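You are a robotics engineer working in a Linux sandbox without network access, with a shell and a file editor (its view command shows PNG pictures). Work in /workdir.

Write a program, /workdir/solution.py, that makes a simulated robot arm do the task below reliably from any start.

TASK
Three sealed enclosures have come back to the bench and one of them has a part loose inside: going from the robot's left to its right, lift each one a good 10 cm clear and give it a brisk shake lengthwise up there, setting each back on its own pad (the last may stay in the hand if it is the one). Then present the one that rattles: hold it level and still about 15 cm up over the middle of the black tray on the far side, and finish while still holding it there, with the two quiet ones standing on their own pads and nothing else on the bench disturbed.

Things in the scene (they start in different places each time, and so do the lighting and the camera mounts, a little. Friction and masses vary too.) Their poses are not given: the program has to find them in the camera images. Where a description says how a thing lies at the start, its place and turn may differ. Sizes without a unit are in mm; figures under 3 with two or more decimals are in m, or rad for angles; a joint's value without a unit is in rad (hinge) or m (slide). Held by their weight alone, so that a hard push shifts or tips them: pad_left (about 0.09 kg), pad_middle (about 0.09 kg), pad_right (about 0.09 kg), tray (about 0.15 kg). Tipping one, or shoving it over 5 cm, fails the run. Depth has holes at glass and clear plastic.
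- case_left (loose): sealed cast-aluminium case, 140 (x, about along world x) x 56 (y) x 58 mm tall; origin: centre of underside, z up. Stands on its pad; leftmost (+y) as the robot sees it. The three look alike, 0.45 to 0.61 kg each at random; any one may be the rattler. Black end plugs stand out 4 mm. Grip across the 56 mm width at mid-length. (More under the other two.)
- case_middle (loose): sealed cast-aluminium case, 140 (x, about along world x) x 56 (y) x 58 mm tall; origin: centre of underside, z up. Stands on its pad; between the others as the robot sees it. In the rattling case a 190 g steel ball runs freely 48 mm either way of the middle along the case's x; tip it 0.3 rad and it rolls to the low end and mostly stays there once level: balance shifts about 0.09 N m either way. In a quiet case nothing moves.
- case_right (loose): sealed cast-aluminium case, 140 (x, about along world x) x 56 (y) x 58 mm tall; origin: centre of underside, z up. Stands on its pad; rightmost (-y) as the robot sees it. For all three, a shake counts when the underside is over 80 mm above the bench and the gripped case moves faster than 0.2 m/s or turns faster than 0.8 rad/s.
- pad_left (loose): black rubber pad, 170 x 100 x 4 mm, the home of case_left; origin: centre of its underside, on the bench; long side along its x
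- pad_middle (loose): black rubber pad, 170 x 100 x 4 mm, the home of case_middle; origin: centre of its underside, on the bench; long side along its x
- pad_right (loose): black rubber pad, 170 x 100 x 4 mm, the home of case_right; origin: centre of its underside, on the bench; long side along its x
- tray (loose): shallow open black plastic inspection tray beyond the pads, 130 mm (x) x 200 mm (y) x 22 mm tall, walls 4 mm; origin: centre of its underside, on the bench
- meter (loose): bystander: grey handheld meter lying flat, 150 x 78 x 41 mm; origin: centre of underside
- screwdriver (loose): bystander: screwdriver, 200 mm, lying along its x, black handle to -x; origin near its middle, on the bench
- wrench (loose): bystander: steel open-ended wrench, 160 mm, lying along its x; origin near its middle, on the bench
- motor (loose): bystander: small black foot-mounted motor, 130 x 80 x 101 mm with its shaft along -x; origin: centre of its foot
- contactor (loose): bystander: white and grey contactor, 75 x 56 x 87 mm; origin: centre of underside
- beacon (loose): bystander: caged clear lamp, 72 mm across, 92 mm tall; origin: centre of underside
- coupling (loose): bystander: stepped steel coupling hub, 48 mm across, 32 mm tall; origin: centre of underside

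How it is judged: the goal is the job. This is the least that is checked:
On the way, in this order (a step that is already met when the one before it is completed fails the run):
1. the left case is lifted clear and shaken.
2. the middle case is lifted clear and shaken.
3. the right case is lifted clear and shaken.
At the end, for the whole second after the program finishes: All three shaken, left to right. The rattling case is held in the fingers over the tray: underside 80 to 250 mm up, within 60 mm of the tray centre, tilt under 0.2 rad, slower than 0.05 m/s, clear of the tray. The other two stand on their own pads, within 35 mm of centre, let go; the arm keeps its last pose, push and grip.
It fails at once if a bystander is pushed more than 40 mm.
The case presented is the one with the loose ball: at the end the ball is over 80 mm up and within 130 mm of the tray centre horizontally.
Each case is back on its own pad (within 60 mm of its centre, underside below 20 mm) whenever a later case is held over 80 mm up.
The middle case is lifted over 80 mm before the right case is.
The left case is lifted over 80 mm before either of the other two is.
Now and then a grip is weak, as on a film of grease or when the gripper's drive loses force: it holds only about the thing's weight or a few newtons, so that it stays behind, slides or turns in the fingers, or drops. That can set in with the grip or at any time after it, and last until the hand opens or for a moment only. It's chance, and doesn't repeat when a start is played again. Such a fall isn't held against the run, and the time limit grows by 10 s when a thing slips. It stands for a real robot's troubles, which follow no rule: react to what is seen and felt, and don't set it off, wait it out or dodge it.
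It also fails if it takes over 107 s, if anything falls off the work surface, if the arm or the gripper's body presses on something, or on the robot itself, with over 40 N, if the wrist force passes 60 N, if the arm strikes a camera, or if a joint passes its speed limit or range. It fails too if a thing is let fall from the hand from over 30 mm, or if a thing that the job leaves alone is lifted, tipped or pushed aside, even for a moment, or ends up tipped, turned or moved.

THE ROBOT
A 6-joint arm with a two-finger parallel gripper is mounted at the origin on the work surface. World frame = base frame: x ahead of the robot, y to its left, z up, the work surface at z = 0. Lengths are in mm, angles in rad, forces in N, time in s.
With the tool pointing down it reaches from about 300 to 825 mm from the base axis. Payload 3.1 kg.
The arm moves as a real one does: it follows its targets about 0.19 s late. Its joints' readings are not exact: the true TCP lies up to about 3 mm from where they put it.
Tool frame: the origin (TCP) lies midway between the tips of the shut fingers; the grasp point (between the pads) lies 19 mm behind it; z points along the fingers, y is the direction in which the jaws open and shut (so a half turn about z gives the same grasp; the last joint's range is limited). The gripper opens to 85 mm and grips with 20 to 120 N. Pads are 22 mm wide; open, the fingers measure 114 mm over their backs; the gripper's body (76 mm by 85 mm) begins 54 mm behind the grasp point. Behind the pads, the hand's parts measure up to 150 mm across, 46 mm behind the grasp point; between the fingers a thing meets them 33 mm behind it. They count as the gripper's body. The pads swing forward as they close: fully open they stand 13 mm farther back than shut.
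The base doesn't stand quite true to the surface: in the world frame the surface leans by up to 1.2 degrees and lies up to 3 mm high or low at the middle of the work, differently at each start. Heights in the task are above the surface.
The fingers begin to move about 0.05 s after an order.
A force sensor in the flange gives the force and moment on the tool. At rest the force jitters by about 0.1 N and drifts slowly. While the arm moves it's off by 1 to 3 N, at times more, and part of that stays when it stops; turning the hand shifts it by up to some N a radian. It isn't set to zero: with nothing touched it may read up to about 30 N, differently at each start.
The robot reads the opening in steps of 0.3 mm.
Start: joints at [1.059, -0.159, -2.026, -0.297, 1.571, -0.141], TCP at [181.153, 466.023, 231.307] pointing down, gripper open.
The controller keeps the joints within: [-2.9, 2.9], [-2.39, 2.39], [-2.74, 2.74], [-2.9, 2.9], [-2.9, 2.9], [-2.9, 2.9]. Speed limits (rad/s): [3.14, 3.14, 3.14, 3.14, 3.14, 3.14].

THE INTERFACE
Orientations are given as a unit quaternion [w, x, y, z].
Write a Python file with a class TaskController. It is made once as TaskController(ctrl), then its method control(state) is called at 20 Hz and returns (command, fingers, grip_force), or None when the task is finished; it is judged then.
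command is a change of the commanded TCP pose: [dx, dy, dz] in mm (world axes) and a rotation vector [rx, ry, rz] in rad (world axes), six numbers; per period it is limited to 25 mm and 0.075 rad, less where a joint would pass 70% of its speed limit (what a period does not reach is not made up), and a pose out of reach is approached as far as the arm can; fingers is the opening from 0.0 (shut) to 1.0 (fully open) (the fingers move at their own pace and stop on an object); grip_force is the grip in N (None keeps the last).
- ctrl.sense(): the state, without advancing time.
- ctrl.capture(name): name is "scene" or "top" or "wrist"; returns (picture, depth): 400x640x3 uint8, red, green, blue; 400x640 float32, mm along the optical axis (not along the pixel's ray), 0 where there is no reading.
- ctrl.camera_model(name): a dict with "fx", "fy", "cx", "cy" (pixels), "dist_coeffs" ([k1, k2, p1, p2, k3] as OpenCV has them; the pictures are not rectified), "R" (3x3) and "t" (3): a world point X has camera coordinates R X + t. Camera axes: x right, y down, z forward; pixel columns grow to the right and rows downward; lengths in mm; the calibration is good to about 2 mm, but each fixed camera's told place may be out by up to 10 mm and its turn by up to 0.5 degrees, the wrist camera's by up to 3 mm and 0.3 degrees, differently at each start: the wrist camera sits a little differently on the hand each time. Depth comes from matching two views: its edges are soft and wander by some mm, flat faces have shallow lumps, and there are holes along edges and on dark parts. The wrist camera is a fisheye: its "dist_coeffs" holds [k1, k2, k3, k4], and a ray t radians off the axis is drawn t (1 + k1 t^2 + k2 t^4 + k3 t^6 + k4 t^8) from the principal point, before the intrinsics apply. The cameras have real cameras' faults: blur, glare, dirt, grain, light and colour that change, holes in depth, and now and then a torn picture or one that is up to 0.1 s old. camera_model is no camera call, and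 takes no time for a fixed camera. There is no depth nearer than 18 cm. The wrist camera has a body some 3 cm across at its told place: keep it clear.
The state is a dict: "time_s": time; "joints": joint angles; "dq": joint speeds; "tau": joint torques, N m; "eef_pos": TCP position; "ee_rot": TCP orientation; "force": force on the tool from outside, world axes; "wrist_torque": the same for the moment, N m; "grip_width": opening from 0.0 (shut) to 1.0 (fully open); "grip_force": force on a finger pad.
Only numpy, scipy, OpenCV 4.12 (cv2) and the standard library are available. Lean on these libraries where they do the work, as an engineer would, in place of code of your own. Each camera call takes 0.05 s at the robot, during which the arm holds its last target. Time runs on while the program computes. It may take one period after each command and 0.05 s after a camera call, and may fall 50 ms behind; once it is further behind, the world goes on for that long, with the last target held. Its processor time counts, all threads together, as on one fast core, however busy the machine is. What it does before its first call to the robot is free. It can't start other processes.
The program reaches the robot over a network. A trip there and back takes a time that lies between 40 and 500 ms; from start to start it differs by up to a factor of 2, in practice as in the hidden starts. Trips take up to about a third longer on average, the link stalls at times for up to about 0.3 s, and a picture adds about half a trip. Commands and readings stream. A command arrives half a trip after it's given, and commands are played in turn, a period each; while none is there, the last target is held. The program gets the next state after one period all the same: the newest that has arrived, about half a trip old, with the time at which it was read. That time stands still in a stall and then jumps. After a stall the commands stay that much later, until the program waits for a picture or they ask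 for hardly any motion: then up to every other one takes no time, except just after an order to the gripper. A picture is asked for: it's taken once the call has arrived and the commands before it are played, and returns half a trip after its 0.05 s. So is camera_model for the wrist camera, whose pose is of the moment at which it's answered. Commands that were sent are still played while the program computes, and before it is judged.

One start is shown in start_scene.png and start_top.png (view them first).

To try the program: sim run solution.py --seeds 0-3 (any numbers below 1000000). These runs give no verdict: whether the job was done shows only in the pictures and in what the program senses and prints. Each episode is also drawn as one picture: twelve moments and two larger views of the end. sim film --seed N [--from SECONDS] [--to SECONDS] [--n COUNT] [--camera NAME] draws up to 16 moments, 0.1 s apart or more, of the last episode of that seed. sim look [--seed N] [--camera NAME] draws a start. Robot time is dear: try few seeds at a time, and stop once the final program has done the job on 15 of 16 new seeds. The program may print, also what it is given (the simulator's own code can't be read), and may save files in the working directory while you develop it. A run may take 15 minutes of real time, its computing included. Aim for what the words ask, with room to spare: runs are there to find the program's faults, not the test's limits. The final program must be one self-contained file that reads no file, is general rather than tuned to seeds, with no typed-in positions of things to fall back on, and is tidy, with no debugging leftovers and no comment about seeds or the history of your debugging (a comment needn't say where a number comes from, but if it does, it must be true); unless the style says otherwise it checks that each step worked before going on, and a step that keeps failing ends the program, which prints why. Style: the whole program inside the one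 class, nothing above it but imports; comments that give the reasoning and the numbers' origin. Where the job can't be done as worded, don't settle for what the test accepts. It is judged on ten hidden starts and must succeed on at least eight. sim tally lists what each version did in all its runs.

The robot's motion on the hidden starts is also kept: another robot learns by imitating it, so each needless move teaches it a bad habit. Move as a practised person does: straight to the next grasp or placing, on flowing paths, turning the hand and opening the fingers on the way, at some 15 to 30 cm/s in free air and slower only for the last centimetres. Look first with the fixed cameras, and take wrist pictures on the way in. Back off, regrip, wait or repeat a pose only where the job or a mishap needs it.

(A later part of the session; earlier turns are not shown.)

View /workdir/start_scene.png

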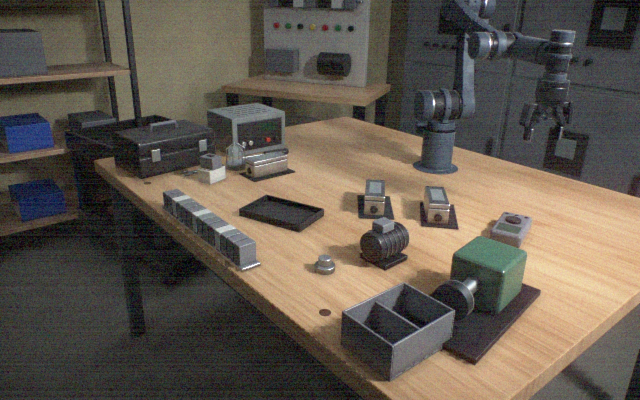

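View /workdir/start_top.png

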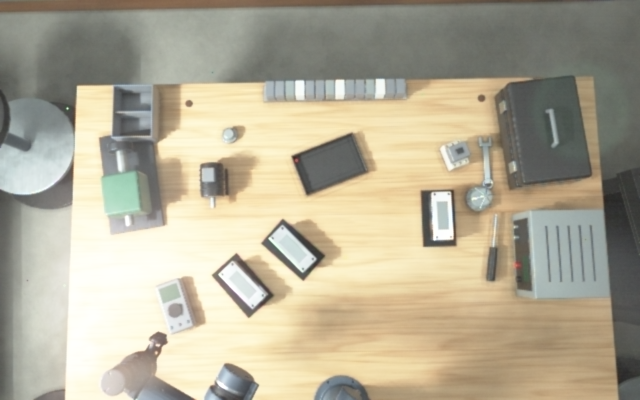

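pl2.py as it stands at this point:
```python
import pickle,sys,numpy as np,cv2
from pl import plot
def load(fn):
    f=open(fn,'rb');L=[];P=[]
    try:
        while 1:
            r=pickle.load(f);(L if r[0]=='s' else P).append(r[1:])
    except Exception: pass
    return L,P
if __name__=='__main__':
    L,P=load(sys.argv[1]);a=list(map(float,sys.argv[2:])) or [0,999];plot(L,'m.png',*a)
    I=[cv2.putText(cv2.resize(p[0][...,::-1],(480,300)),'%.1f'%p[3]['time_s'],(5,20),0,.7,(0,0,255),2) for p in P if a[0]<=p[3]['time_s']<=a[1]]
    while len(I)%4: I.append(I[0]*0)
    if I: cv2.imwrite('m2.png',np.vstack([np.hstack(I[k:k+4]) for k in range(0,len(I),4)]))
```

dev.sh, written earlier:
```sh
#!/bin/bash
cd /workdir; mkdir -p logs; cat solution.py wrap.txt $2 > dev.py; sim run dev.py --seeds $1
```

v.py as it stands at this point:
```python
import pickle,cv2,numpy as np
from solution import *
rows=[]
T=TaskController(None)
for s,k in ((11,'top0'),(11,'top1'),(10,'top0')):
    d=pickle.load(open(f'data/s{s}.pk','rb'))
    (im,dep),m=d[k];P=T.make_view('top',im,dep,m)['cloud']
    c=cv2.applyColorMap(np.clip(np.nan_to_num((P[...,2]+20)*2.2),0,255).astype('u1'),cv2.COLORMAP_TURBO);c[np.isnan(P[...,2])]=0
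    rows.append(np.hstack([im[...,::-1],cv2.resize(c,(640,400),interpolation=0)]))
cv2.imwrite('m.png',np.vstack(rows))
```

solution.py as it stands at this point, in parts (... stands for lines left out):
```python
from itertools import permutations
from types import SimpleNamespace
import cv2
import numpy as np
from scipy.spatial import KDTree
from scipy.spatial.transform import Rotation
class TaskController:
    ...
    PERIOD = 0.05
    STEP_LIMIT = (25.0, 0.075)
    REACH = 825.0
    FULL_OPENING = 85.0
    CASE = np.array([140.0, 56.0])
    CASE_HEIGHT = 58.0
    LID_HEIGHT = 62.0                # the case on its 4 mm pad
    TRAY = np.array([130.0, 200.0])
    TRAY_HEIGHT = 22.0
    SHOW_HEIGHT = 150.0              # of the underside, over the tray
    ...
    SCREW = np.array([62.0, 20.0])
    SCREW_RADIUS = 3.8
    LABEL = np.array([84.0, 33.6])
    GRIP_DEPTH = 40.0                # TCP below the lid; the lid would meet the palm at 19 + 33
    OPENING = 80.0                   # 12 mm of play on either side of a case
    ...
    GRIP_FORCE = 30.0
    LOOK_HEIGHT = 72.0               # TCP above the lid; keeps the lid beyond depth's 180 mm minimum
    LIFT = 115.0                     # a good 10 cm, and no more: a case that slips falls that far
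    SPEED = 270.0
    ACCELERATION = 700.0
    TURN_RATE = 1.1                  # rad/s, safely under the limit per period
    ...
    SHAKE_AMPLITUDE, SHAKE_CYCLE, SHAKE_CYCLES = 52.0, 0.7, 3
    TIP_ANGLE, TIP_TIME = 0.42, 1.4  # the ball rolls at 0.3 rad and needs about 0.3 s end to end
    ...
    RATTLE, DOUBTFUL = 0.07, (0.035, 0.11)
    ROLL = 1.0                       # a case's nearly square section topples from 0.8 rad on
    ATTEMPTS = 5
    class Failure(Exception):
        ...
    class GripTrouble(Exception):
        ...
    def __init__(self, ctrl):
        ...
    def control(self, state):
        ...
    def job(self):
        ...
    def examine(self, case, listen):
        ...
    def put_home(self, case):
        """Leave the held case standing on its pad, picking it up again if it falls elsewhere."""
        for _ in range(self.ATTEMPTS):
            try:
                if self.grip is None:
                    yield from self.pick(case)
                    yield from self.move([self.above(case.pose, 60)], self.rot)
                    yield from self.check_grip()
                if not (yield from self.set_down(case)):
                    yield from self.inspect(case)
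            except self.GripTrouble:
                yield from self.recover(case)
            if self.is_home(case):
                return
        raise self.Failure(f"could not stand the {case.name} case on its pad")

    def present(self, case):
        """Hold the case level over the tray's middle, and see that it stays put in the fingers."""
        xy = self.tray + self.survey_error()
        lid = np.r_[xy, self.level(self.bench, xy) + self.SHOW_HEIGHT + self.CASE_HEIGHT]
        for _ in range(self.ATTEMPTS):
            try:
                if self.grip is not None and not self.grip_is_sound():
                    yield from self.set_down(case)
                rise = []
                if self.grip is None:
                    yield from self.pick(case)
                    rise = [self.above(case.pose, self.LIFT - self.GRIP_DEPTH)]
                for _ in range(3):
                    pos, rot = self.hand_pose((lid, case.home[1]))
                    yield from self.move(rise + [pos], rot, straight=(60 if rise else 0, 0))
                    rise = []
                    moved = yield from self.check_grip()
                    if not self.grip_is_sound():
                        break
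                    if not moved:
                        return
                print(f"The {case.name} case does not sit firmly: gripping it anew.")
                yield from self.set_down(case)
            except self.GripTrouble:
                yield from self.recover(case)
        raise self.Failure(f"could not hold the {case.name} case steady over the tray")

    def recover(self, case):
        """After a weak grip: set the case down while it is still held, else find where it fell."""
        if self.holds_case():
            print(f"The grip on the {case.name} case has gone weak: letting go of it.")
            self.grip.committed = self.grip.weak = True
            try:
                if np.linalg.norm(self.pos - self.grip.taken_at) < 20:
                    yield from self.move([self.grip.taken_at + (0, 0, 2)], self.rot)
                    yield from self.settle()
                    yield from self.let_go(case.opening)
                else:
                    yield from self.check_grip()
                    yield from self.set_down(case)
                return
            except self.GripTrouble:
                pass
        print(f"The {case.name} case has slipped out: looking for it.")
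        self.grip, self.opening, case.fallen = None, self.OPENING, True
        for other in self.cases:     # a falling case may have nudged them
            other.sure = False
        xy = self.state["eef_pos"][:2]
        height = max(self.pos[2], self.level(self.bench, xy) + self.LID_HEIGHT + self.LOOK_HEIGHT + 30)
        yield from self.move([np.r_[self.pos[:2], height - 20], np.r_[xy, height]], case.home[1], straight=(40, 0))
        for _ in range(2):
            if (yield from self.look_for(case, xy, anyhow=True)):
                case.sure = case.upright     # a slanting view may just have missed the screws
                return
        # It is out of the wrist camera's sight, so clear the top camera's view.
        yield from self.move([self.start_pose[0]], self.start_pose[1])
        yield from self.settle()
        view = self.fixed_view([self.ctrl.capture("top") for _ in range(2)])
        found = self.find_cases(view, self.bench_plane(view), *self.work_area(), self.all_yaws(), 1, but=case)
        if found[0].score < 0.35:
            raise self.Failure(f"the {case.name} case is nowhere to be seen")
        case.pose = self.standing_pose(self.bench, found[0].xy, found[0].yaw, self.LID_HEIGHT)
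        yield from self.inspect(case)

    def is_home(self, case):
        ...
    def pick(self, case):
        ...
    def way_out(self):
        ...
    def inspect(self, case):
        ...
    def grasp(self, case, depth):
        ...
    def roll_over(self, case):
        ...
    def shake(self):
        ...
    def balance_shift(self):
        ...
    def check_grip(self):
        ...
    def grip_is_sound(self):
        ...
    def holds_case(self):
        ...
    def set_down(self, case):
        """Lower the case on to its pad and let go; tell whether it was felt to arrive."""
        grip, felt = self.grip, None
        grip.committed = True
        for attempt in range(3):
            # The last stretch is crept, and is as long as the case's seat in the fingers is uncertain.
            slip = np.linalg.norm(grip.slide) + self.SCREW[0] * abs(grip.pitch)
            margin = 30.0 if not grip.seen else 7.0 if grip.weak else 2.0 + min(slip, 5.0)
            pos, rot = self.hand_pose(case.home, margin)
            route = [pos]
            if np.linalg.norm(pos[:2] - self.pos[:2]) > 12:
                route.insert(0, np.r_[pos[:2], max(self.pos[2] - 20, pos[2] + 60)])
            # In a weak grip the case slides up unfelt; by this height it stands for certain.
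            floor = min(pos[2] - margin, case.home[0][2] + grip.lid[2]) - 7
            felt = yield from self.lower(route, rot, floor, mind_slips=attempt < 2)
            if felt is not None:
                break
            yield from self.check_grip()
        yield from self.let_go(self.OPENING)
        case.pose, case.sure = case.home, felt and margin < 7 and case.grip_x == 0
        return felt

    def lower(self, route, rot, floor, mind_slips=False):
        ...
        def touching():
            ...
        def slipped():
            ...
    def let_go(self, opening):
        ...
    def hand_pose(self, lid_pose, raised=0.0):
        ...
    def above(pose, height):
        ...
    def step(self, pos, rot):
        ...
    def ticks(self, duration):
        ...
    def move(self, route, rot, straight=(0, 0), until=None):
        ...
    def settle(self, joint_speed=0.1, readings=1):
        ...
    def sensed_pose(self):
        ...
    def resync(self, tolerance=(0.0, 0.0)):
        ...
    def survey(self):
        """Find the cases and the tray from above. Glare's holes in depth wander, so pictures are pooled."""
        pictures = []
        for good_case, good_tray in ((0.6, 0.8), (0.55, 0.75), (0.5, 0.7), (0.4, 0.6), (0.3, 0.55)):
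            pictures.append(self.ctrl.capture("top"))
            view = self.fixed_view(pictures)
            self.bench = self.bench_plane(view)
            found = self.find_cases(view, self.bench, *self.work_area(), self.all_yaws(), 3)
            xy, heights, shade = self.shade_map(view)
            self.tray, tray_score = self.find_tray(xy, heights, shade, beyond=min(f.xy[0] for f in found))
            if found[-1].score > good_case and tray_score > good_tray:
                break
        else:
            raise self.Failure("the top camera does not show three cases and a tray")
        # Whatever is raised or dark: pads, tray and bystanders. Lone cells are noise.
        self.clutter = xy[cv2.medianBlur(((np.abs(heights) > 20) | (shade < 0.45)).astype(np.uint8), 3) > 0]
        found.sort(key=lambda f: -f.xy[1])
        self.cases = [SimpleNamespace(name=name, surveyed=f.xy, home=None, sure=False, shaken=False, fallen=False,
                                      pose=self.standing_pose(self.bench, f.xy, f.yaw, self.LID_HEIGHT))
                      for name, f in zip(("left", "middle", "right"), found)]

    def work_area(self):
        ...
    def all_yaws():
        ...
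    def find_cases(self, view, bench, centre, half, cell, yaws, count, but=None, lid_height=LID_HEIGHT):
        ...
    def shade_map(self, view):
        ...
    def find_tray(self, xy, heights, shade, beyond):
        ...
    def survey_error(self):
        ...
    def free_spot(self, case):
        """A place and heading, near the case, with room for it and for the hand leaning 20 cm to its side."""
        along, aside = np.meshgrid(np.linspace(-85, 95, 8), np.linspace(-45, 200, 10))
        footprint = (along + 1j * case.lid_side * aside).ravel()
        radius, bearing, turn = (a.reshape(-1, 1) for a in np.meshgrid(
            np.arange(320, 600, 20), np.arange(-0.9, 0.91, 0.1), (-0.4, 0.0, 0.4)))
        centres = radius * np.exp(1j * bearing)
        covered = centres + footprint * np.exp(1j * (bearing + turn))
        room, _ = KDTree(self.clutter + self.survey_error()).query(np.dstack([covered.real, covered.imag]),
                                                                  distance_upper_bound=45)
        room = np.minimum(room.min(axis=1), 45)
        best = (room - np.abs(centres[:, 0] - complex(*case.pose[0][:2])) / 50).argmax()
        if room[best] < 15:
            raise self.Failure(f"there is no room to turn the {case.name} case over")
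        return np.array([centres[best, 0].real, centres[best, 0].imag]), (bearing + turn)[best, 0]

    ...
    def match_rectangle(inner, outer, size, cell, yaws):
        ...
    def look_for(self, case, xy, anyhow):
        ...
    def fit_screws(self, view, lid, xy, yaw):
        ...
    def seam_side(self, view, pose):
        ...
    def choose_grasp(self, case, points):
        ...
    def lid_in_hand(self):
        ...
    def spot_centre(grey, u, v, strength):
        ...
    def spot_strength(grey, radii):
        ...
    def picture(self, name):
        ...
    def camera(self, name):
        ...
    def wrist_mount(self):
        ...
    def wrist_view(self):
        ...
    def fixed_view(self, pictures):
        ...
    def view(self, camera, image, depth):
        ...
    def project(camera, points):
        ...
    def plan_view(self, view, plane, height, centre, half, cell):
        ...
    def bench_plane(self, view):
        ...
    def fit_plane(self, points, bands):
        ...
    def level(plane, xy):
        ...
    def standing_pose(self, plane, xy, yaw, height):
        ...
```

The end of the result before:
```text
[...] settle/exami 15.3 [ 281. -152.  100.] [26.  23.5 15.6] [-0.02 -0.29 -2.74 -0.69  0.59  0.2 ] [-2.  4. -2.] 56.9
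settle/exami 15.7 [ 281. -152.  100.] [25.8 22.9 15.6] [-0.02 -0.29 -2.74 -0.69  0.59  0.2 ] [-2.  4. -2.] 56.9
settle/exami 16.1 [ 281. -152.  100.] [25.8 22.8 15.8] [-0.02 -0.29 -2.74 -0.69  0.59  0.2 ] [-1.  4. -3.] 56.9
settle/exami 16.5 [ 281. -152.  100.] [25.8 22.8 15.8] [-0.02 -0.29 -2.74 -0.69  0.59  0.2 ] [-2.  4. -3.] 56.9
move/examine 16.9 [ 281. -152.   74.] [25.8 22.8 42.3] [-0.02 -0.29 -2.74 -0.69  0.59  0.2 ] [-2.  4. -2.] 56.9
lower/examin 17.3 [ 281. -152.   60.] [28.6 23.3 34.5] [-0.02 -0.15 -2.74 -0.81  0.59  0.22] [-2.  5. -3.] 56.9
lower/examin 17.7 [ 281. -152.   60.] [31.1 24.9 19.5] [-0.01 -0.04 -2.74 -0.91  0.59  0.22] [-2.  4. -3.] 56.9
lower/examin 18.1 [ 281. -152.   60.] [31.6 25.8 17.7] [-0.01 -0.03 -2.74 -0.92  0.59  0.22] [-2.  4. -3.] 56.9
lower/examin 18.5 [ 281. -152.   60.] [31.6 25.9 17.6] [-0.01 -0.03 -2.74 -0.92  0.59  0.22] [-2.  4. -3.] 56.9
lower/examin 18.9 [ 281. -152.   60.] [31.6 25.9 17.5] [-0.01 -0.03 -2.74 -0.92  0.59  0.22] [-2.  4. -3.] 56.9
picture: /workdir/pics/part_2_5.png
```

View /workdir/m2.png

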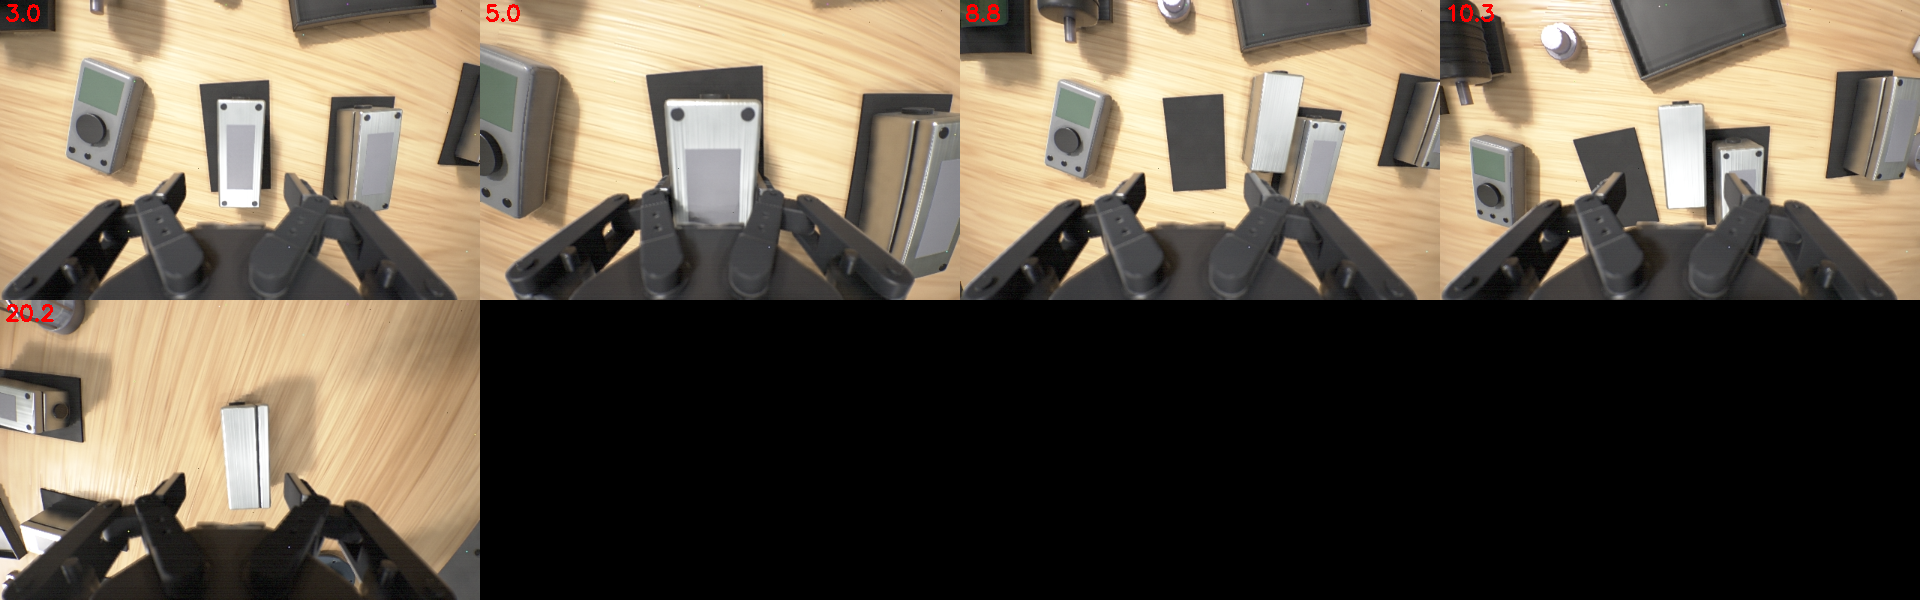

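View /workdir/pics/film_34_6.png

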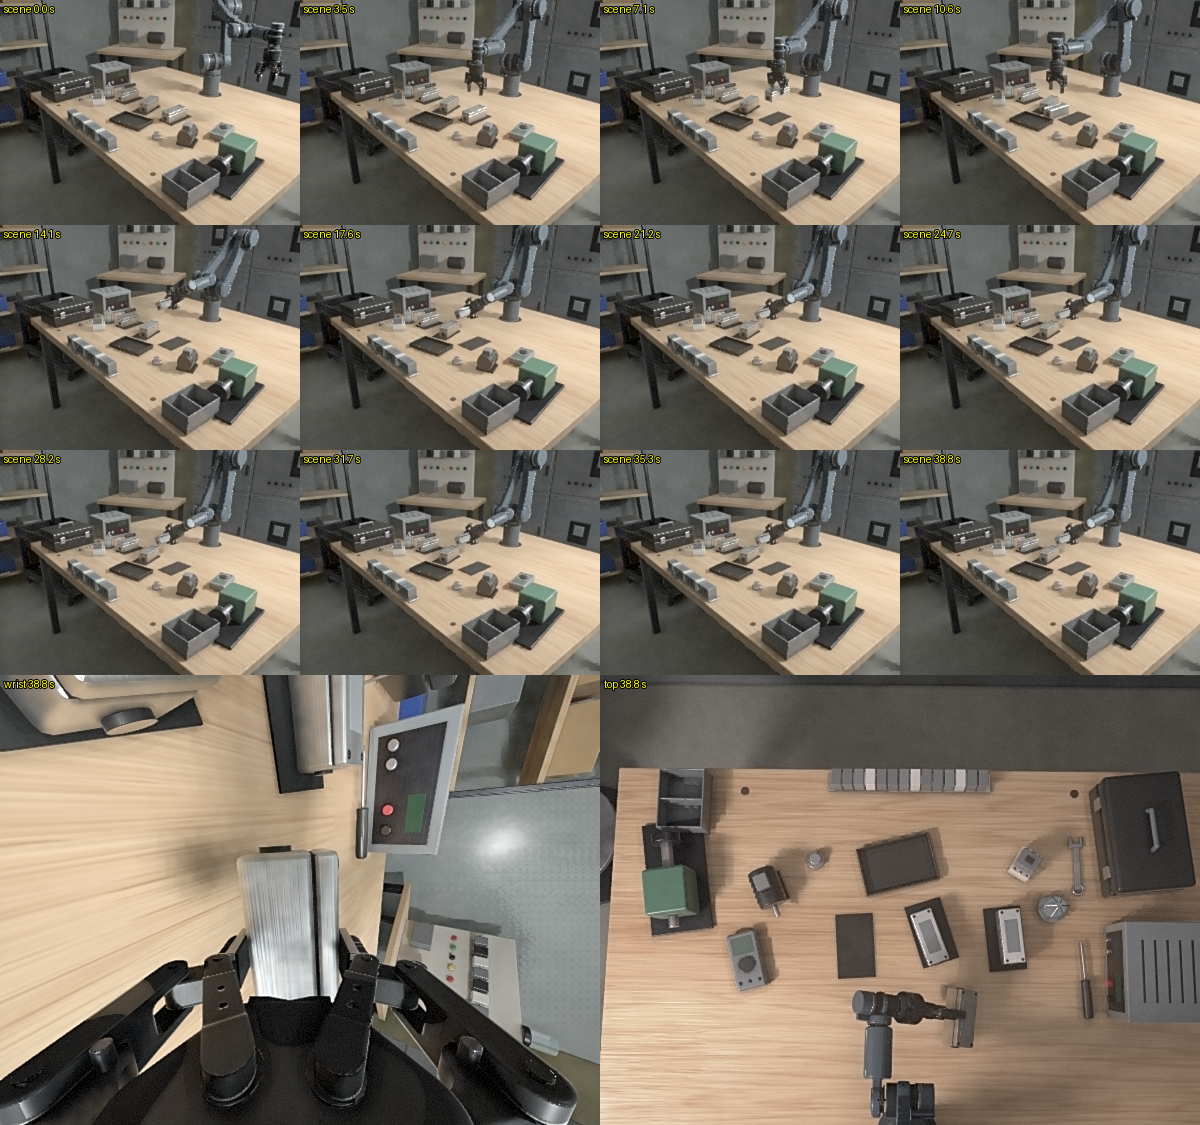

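```bash
cd /workdir; python3 - <<'E'
s=open('solution.py').read()
def rep(a,b):
    global s
    assert s.count(a)==1,a
    s=s.replace(a,b)
rep("np.arange(320, 600, 20), np.arange(-0.9, 0.91, 0.1), (-0.4, 0.0, 0.4)))","np.arange(380, 620, 25), np.arange(-1.1, 1.11, 0.075), (-0.4, -0.2, 0.0, 0.2, 0.4)))")
rep('''        room = np.minimum(room.min(axis=1), 45)
''','''        room = np.minimum(room.min(axis=1), 45)
        # This low, the elbow meets its limit some 345 mm from the base; and the map ends at the work area.
        middle_line = covered.reshape(-1, *along.shape).mean(axis=2)
        room[(np.abs(middle_line).min(axis=1) < 375) | (covered.real.min(axis=1) < self.CASE[0] / 2)] = 0
''')
rep('''        # Whatever is raised or dark: pads, tray and bystanders. Lone cells are noise.
        self.clutter = xy[cv2.medianBlur(((np.abs(heights) > 20) | (shade < 0.45)).astype(np.uint8), 3) > 0]
''','''        # Whatever is raised or dark, bar the arm itself: pads, tray and bystanders. Small specks are noise.
        taken = (np.abs(heights) > 20) | (shade < 0.45)
        taken &= cv2.dilate((heights > 200).astype(np.uint8), np.ones((9, 9))) == 0
        self.clutter = xy[cv2.medianBlur(taken.astype(np.uint8), 3) > 0]
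''')
rep('''        yield from self.settle()
        yield from self.lower([pos''','''        yield from self.settle(joint_speed=0.04)
        self.resync(tolerance=(6.0, 0.03))
        yield from self.lower([pos''')
open('solution.py','w').write(s)
E
cat > t6.py <<'E'
import pickle,time,numpy as np,cv2
from solution import *
ims=[]
for s in (1,2,3,5,6,8,9,10,11,12):
    d=pickle.load(open(f'data/s{s}.pk','rb'))
    class C:
        n=0
        def capture(c,n): c.n+=1;return d['top%d'%(1-c.n%2)][0]
        def camera_model(c,n): return d['top0'][1]
    c=C();T=TaskController(c);t=time.process_time();T.survey();t=time.process_time()-t
    im=np.full((300,380,3),255,'u1');px=lambda p:(int(190-p[1]/4),int(270-p[0]/4))
    for p in T.clutter: cv2.circle(im,px(p),1,(0,0,0),-1)
    cv2.circle(im,px(T.tray),4,(0,255,255),-1)
    k=T.cases[0];k.home=k.pose
    for side,col in((1,(0,0,255)),(-1,(255,0,0))):
        k.lid_side=side
        try: xy,yaw=T.free_spot(k)
        except T.Failure: print(s,'no room');continue
        q=complex(*xy)+np.array([-85-45j*side,95-45j*side,95+200j*side,-85+200j*side])*np.exp(1j*yaw)
        cv2.polylines(im,[np.array([px((z.real,z.imag)) for z in q])],1,col);cv2.circle(im,px(xy),3,col,-1)
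    print(s,c.n,'%.2f'%t);ims.append(im)
cv2.imwrite('m.png',np.vstack([np.hstack(ims[:5]),np.hstack(ims[5:])]))
E
python3 t6.py
```

View /workdir/m.png

```text
1 1 0.24
2 1 0.22
3 1 0.21
5 1 0.23
6 1 0.21
8 1 0.20
9 1 0.22
10 1 0.22
11 2 0.45
12 1 0.19
```

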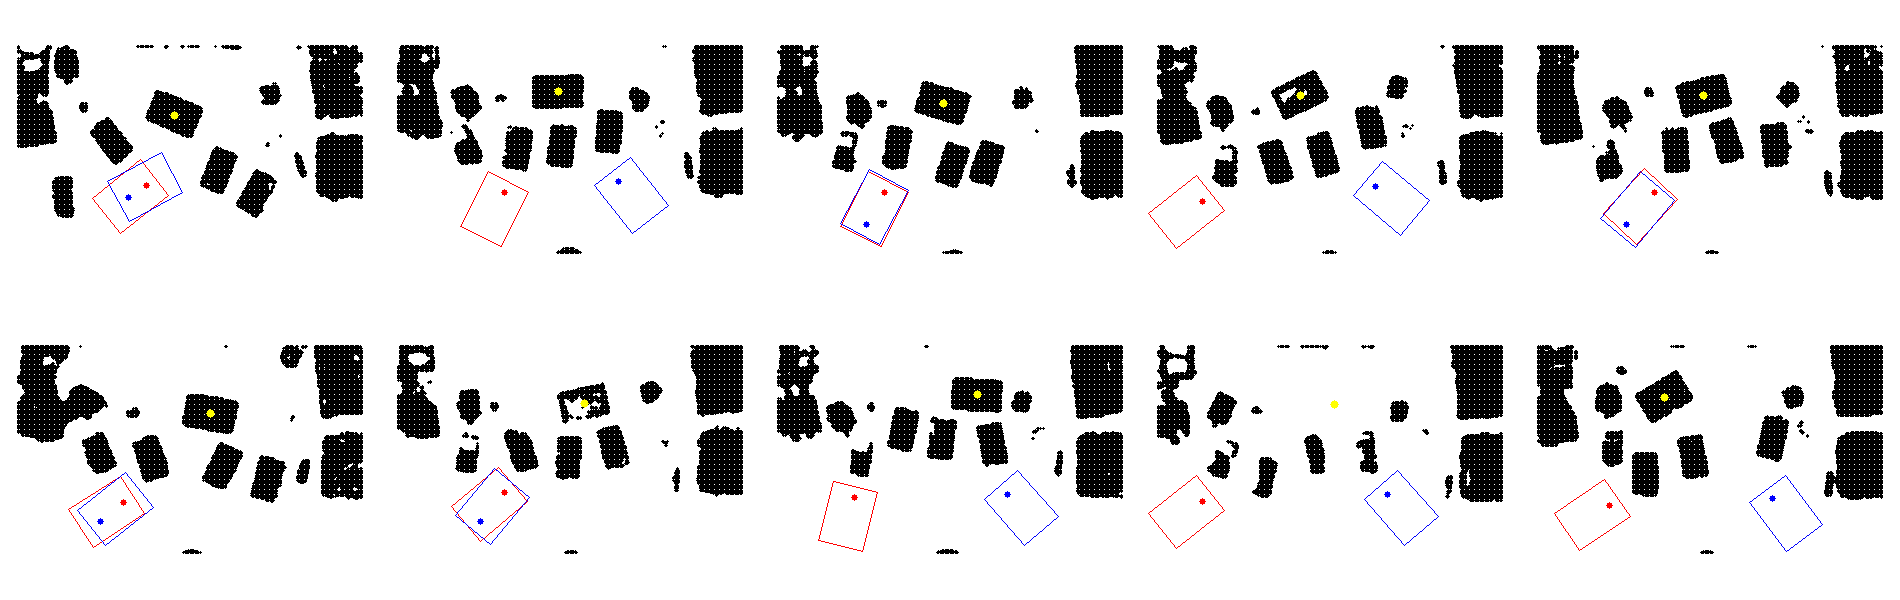

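```bash
cd /workdir; python3 - <<'E'
s=open('solution.py').read()
def rep(a,b):
    global s
    assert s.count(a)==1,a
    s=s.replace(a,b)
rep('''        # This low, the elbow meets its limit some 345 mm from the base; and the map ends at the work area.
        middle_line = covered.reshape(-1, *along.shape).mean(axis=2)
        room[(np.abs(middle_line).min(axis=1) < 375) | (covered.real.min(axis=1) < self.CASE[0] / 2)] = 0
''','''        # This low, the elbow meets its limit some 345 mm from the base.
        room[np.abs(covered.reshape(-1, *along.shape).mean(axis=2)).min(axis=1) < 375] = 0
        # Stay on the map, and well short of the tray: clear and flat bystanders hardly show on it.
        room[(covered.real.min(axis=1) < self.CASE[0] / 2) | (covered.real.max(axis=1) > self.tray[0] - 150)] = 0
''')
rep("np.r_[pos[:2], max(self.pos[2] - 20, pos[2] + 60)]","np.r_[pos[:2], min(self.pos[2], pos[2] + self.LIFT)]")
rep("[self.above(case.pose, 60)]","[self.above(case.pose, self.LIFT - self.GRIP_DEPTH)]")
open('solution.py','w').write(s)
E
python3 t6.py | grep room; ./dev.sh 5-6 drop.txt | grep -v "inhand ("
```

```text
seed 5: ran (54.13 s, 0.11 s of it while the program computed)
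  peaks (forces smoothed over 0.04 s; joint_speed as a share of its limit): {'wrist_N': 16.06, 'joint_speed': 0.55}
  printed:
    /workdir/logs/92176451_5086.pk
    3.0 look left False True [429.5  213.5   64.71] [-3.12 -0.01  0.24] 0.0 40.0 80.0 
    6.8 DROP
    7.2 The grip on the left case has gone weak: letting go of it.
    7.3 The left case has slipped out: looking for it.
    8.8 look left True True [432.4  225.01  64.85] [-3.13 -0.02  0.71] 0.0 40.0 80.0 
    18.3 shift -0.003
    22.9 look middle False True [464.5   39.5   61.25] [-3.13 -0.01  0.35] 0.0 40.0 80.0 
    32.0 shift 0.121
    32.4 The case has moved in the fingers: 2 mm along, 3 mm down, 0.05 rad.
    37.7 look right False True [ 583.   -167.5    58.38] [-3.12 -0.01  0.14] 0.0 40.0 80.0 
    47.7 look middle False True [464.    37.5   61.51] [-3.13 -0.01  0.34] 0.0 40.0 80.0 
    52.6 Presenting the middle case.
seed 6: ran (64.33 s, 0.17 s of it while the program computed)
  peaks (forces smoothed over 0.04 s; joint_speed as a share of its limit): {'wrist_N': 21.9, 'joint_speed': 0.55}
  printed:
    /workdir/logs/92176450_5088.pk
    3.3 look left False True [496.   145.    71.42] [-3.14  0.01  0.05] 0.0 40.0 80.0 
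    6.9 DROP
    7.3 The grip on the left case has gone weak: letting go of it.
    7.5 The left case has slipped out: looking for it.
    8.9 NO SCREWS
    8.9 look left True True [540.04  46.32  64.25] [-3.14  0.01  0.05] -20.0 40.0 66.0 SIDE 1
    10.4 NO SCREWS
    10.4 look left False True [542.04  45.32  63.9 ] [-3.14  0.01 -0.06] 0.0 40.0 66.0 SIDE 1
    10.4 The left case has fallen over: rolling it back.
    21.2 look left False True [312.65 238.02  70.17] [-3.13  0.    1.07] 0.0 40.0 80.0 
    31.0 shift -0.008
    35.8 look middle False True [507.   -55.    70.71] [-3.14  0.01  0.36] 0.0 40.0 80.0 
    44.8 shift 0.162
    49.6 look right False True [ 511.   -267.     69.88] [-3.13  0.01  0.11] 0.0 40.0 80.0 
    62.9 Presenting the middle case.
seed 5 drawn, picture: /workdir/pics/film_36_5.png
seed 6 drawn, picture: /workdir/pics/film_36_6.png
2 run
```

View /workdir/pics/film_36_6.png

```bash
cd /workdir; python3 pl2.py logs/92176451_5086.pk 26 33; sed -n 75,215p solution.py
```

View /workdir/m.png

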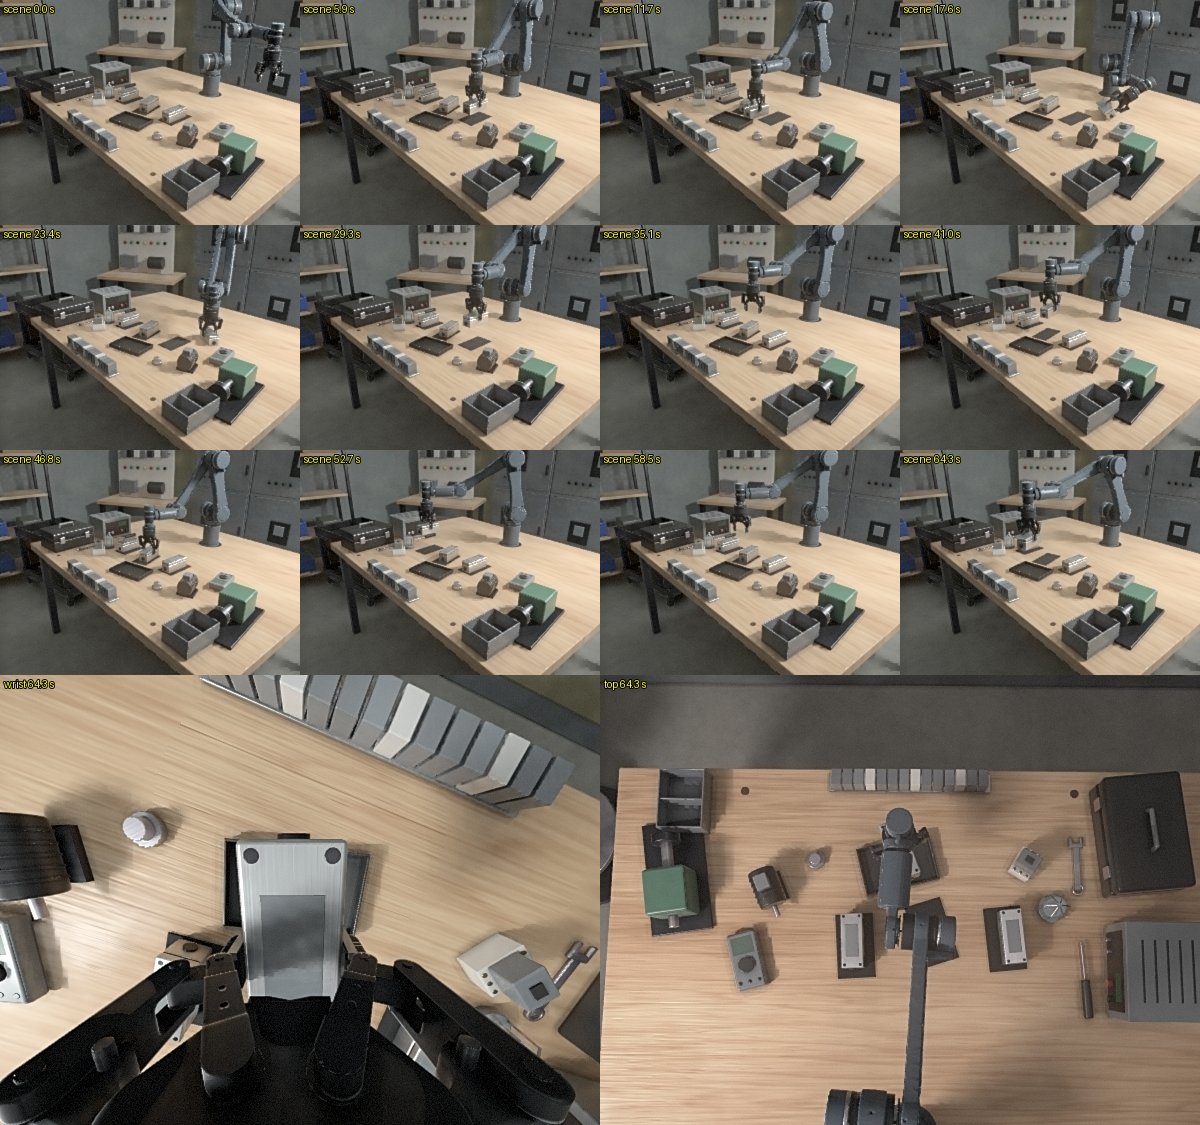

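```text
        self.state = state
        try:
            return next(self.plan, None)
        except self.Failure as failure:
            print(f"Stopped: {failure}")
            return None

    # ------------------------------------------------------------------ the job

    def job(self):
        self.pos, self.rot = self.start_pose = self.sensed_pose()
        self.mount = self.wrist_mount()
        self.survey()
        rattler = None
        # All are shaken once. The later rounds are only for the event that none seemed to rattle.
        for turn, case in enumerate(self.cases * 2):
            rattles = yield from self.examine(case, listen=rattler is None)
            if rattles:
                rattler = case
            finished = rattler is not None and turn >= len(self.cases) - 1
            if not (finished and case is rattler):
                yield from self.put_home(case)
            if finished:
                yield from self.present(rattler)
                print(f"Presenting the {rattler.name} case.")
                return
        raise self.Failure("none of the cases rattles")

    def examine(self, case, listen):
        """Lift and shake a case and, if asked, tell whether it rattles. Ends with it in the hand."""
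        for _ in range(self.ATTEMPTS):
            try:
                yield from self.pick(case)
                raised = self.hand_pose(case.home, self.LIFT)
                yield from self.move([self.above(case.pose, self.LIFT - self.GRIP_DEPTH), raised[0]],
                                     raised[1], straight=(60, 0))
                if not case.shaken:
                    case.shaken = yield from self.shake()
                shift = (yield from self.balance_shift()) if listen else 0.0
                yield from self.check_grip()
                # A case that turned or slid lengthwise shifts the moment too, and spoils the test.
                spoilt = listen and (abs(self.grip.pitch) > 0.08 or abs(self.grip.slide[0]) > 5)
                if case.shaken and not spoilt:
                    return shift > self.RATTLE
                print(f"The {case.name} case needs another go.")
                yield from self.set_down(case)
            except self.GripTrouble:
                yield from self.recover(case)
        raise self.Failure(f"could not keep hold of the {case.name} case to examine it")

    def put_home(self, case):
        """Leave the held case standing on its pad, picking it up again if it falls elsewhere."""
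        for _ in range(self.ATTEMPTS):
            try:
                if self.grip is None:
                    yield from self.pick(case)
                    yield from self.move([self.above(case.pose, self.LIFT - self.GRIP_DEPTH)], self.rot)
                    yield from self.check_grip()
                if not (yield from self.set_down(case)):
                    yield from self.inspect(case)
            except self.GripTrouble:
                yield from self.recover(case)
            if self.is_home(case):
                return
        raise self.Failure(f"could not stand the {case.name} case on its pad")

    def present(self, case):
        """Hold the case level over the tray's middle, and see that it stays put in the fingers."""
        xy = self.tray + self.survey_error()
        lid = np.r_[xy, self.level(self.bench, xy) + self.SHOW_HEIGHT + self.CASE_HEIGHT]
        for _ in range(self.ATTEMPTS):
            try:
                if self.grip is not None and not self.grip_is_sound():
                    yield from self.set_down(case)
                rise = []
                if self.grip is None:
                    yield from self.pick(case)
                    rise = [self.above(case.pose, self.LIFT - self.GRIP_DEPTH)]
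                for _ in range(3):
                    pos, rot = self.hand_pose((lid, case.home[1]))
                    yield from self.move(rise + [pos], rot, straight=(60 if rise else 0, 0))
                    rise = []
                    moved = yield from self.check_grip()
                    if not self.grip_is_sound():
                        break
                    if not moved:
                        return
                print(f"The {case.name} case does not sit firmly: gripping it anew.")
                yield from self.set_down(case)
            except self.GripTrouble:
                yield from self.recover(case)
        raise self.Failure(f"could not hold the {case.name} case steady over the tray")

    def recover(self, case):
        """After a weak grip: set the case down while it is still held, else find where it fell."""
        if self.holds_case():
            print(f"The grip on the {case.name} case has gone weak: letting go of it.")
            self.grip.committed = self.grip.weak = True
            try:
                if np.linalg.norm(self.pos - self.grip.taken_at) < 20:
                    yield from self.move([self.grip.taken_at + (0, 0, 2)], self.rot)
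                    yield from self.settle()
                    yield from self.let_go(case.opening)
                else:
                    yield from self.check_grip()
                    yield from self.set_down(case)
                return
            except self.GripTrouble:
                pass
        print(f"The {case.name} case has slipped out: looking for it.")
        self.grip, self.opening, case.fallen = None, self.OPENING, True
        for other in self.cases:     # a falling case may have nudged them
            other.sure = False
        xy = self.state["eef_pos"][:2]
        height = max(self.pos[2], self.level(self.bench, xy) + self.LID_HEIGHT + self.LOOK_HEIGHT + 30)
        yield from self.move([np.r_[self.pos[:2], height - 20], np.r_[xy, height]], case.home[1], straight=(40, 0))
        for _ in range(2):
            if (yield from self.look_for(case, xy, anyhow=True)):
                case.sure = case.upright     # a slanting view may just have missed the screws
                return
        # It is out of the wrist camera's sight, so clear the top camera's view.
        yield from self.move([self.start_pose[0]], self.start_pose[1])
        yield from self.settle()
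        view = self.fixed_view([self.ctrl.capture("top") for _ in range(2)])
        found = self.find_cases(view, self.bench_plane(view), *self.work_area(), self.all_yaws(), 1, but=case)
        if found[0].score < 0.35:
            raise self.Failure(f"the {case.name} case is nowhere to be seen")
        case.pose = self.standing_pose(self.bench, found[0].xy, found[0].yaw, self.LID_HEIGHT)
        yield from self.inspect(case)

    def is_home(self, case):
        """Within half the allowed 35 mm of where it stood, and flat on the pad."""
        offset = case.pose[0] - case.home[0]
        turn = np.abs((case.home[1].inv() * case.pose[1]).as_rotvec())
        return (case.upright and np.linalg.norm(offset[:2]) < 17 and abs(offset[2]) < 3
                and turn[2] < 0.2 and max(turn[:2]) < 0.05)

    # ------------------------------------------------------------------ handling a case

    def pick(self, case):
        """Take hold of the case, with a wrist picture on the way unless its pose is sure."""
```

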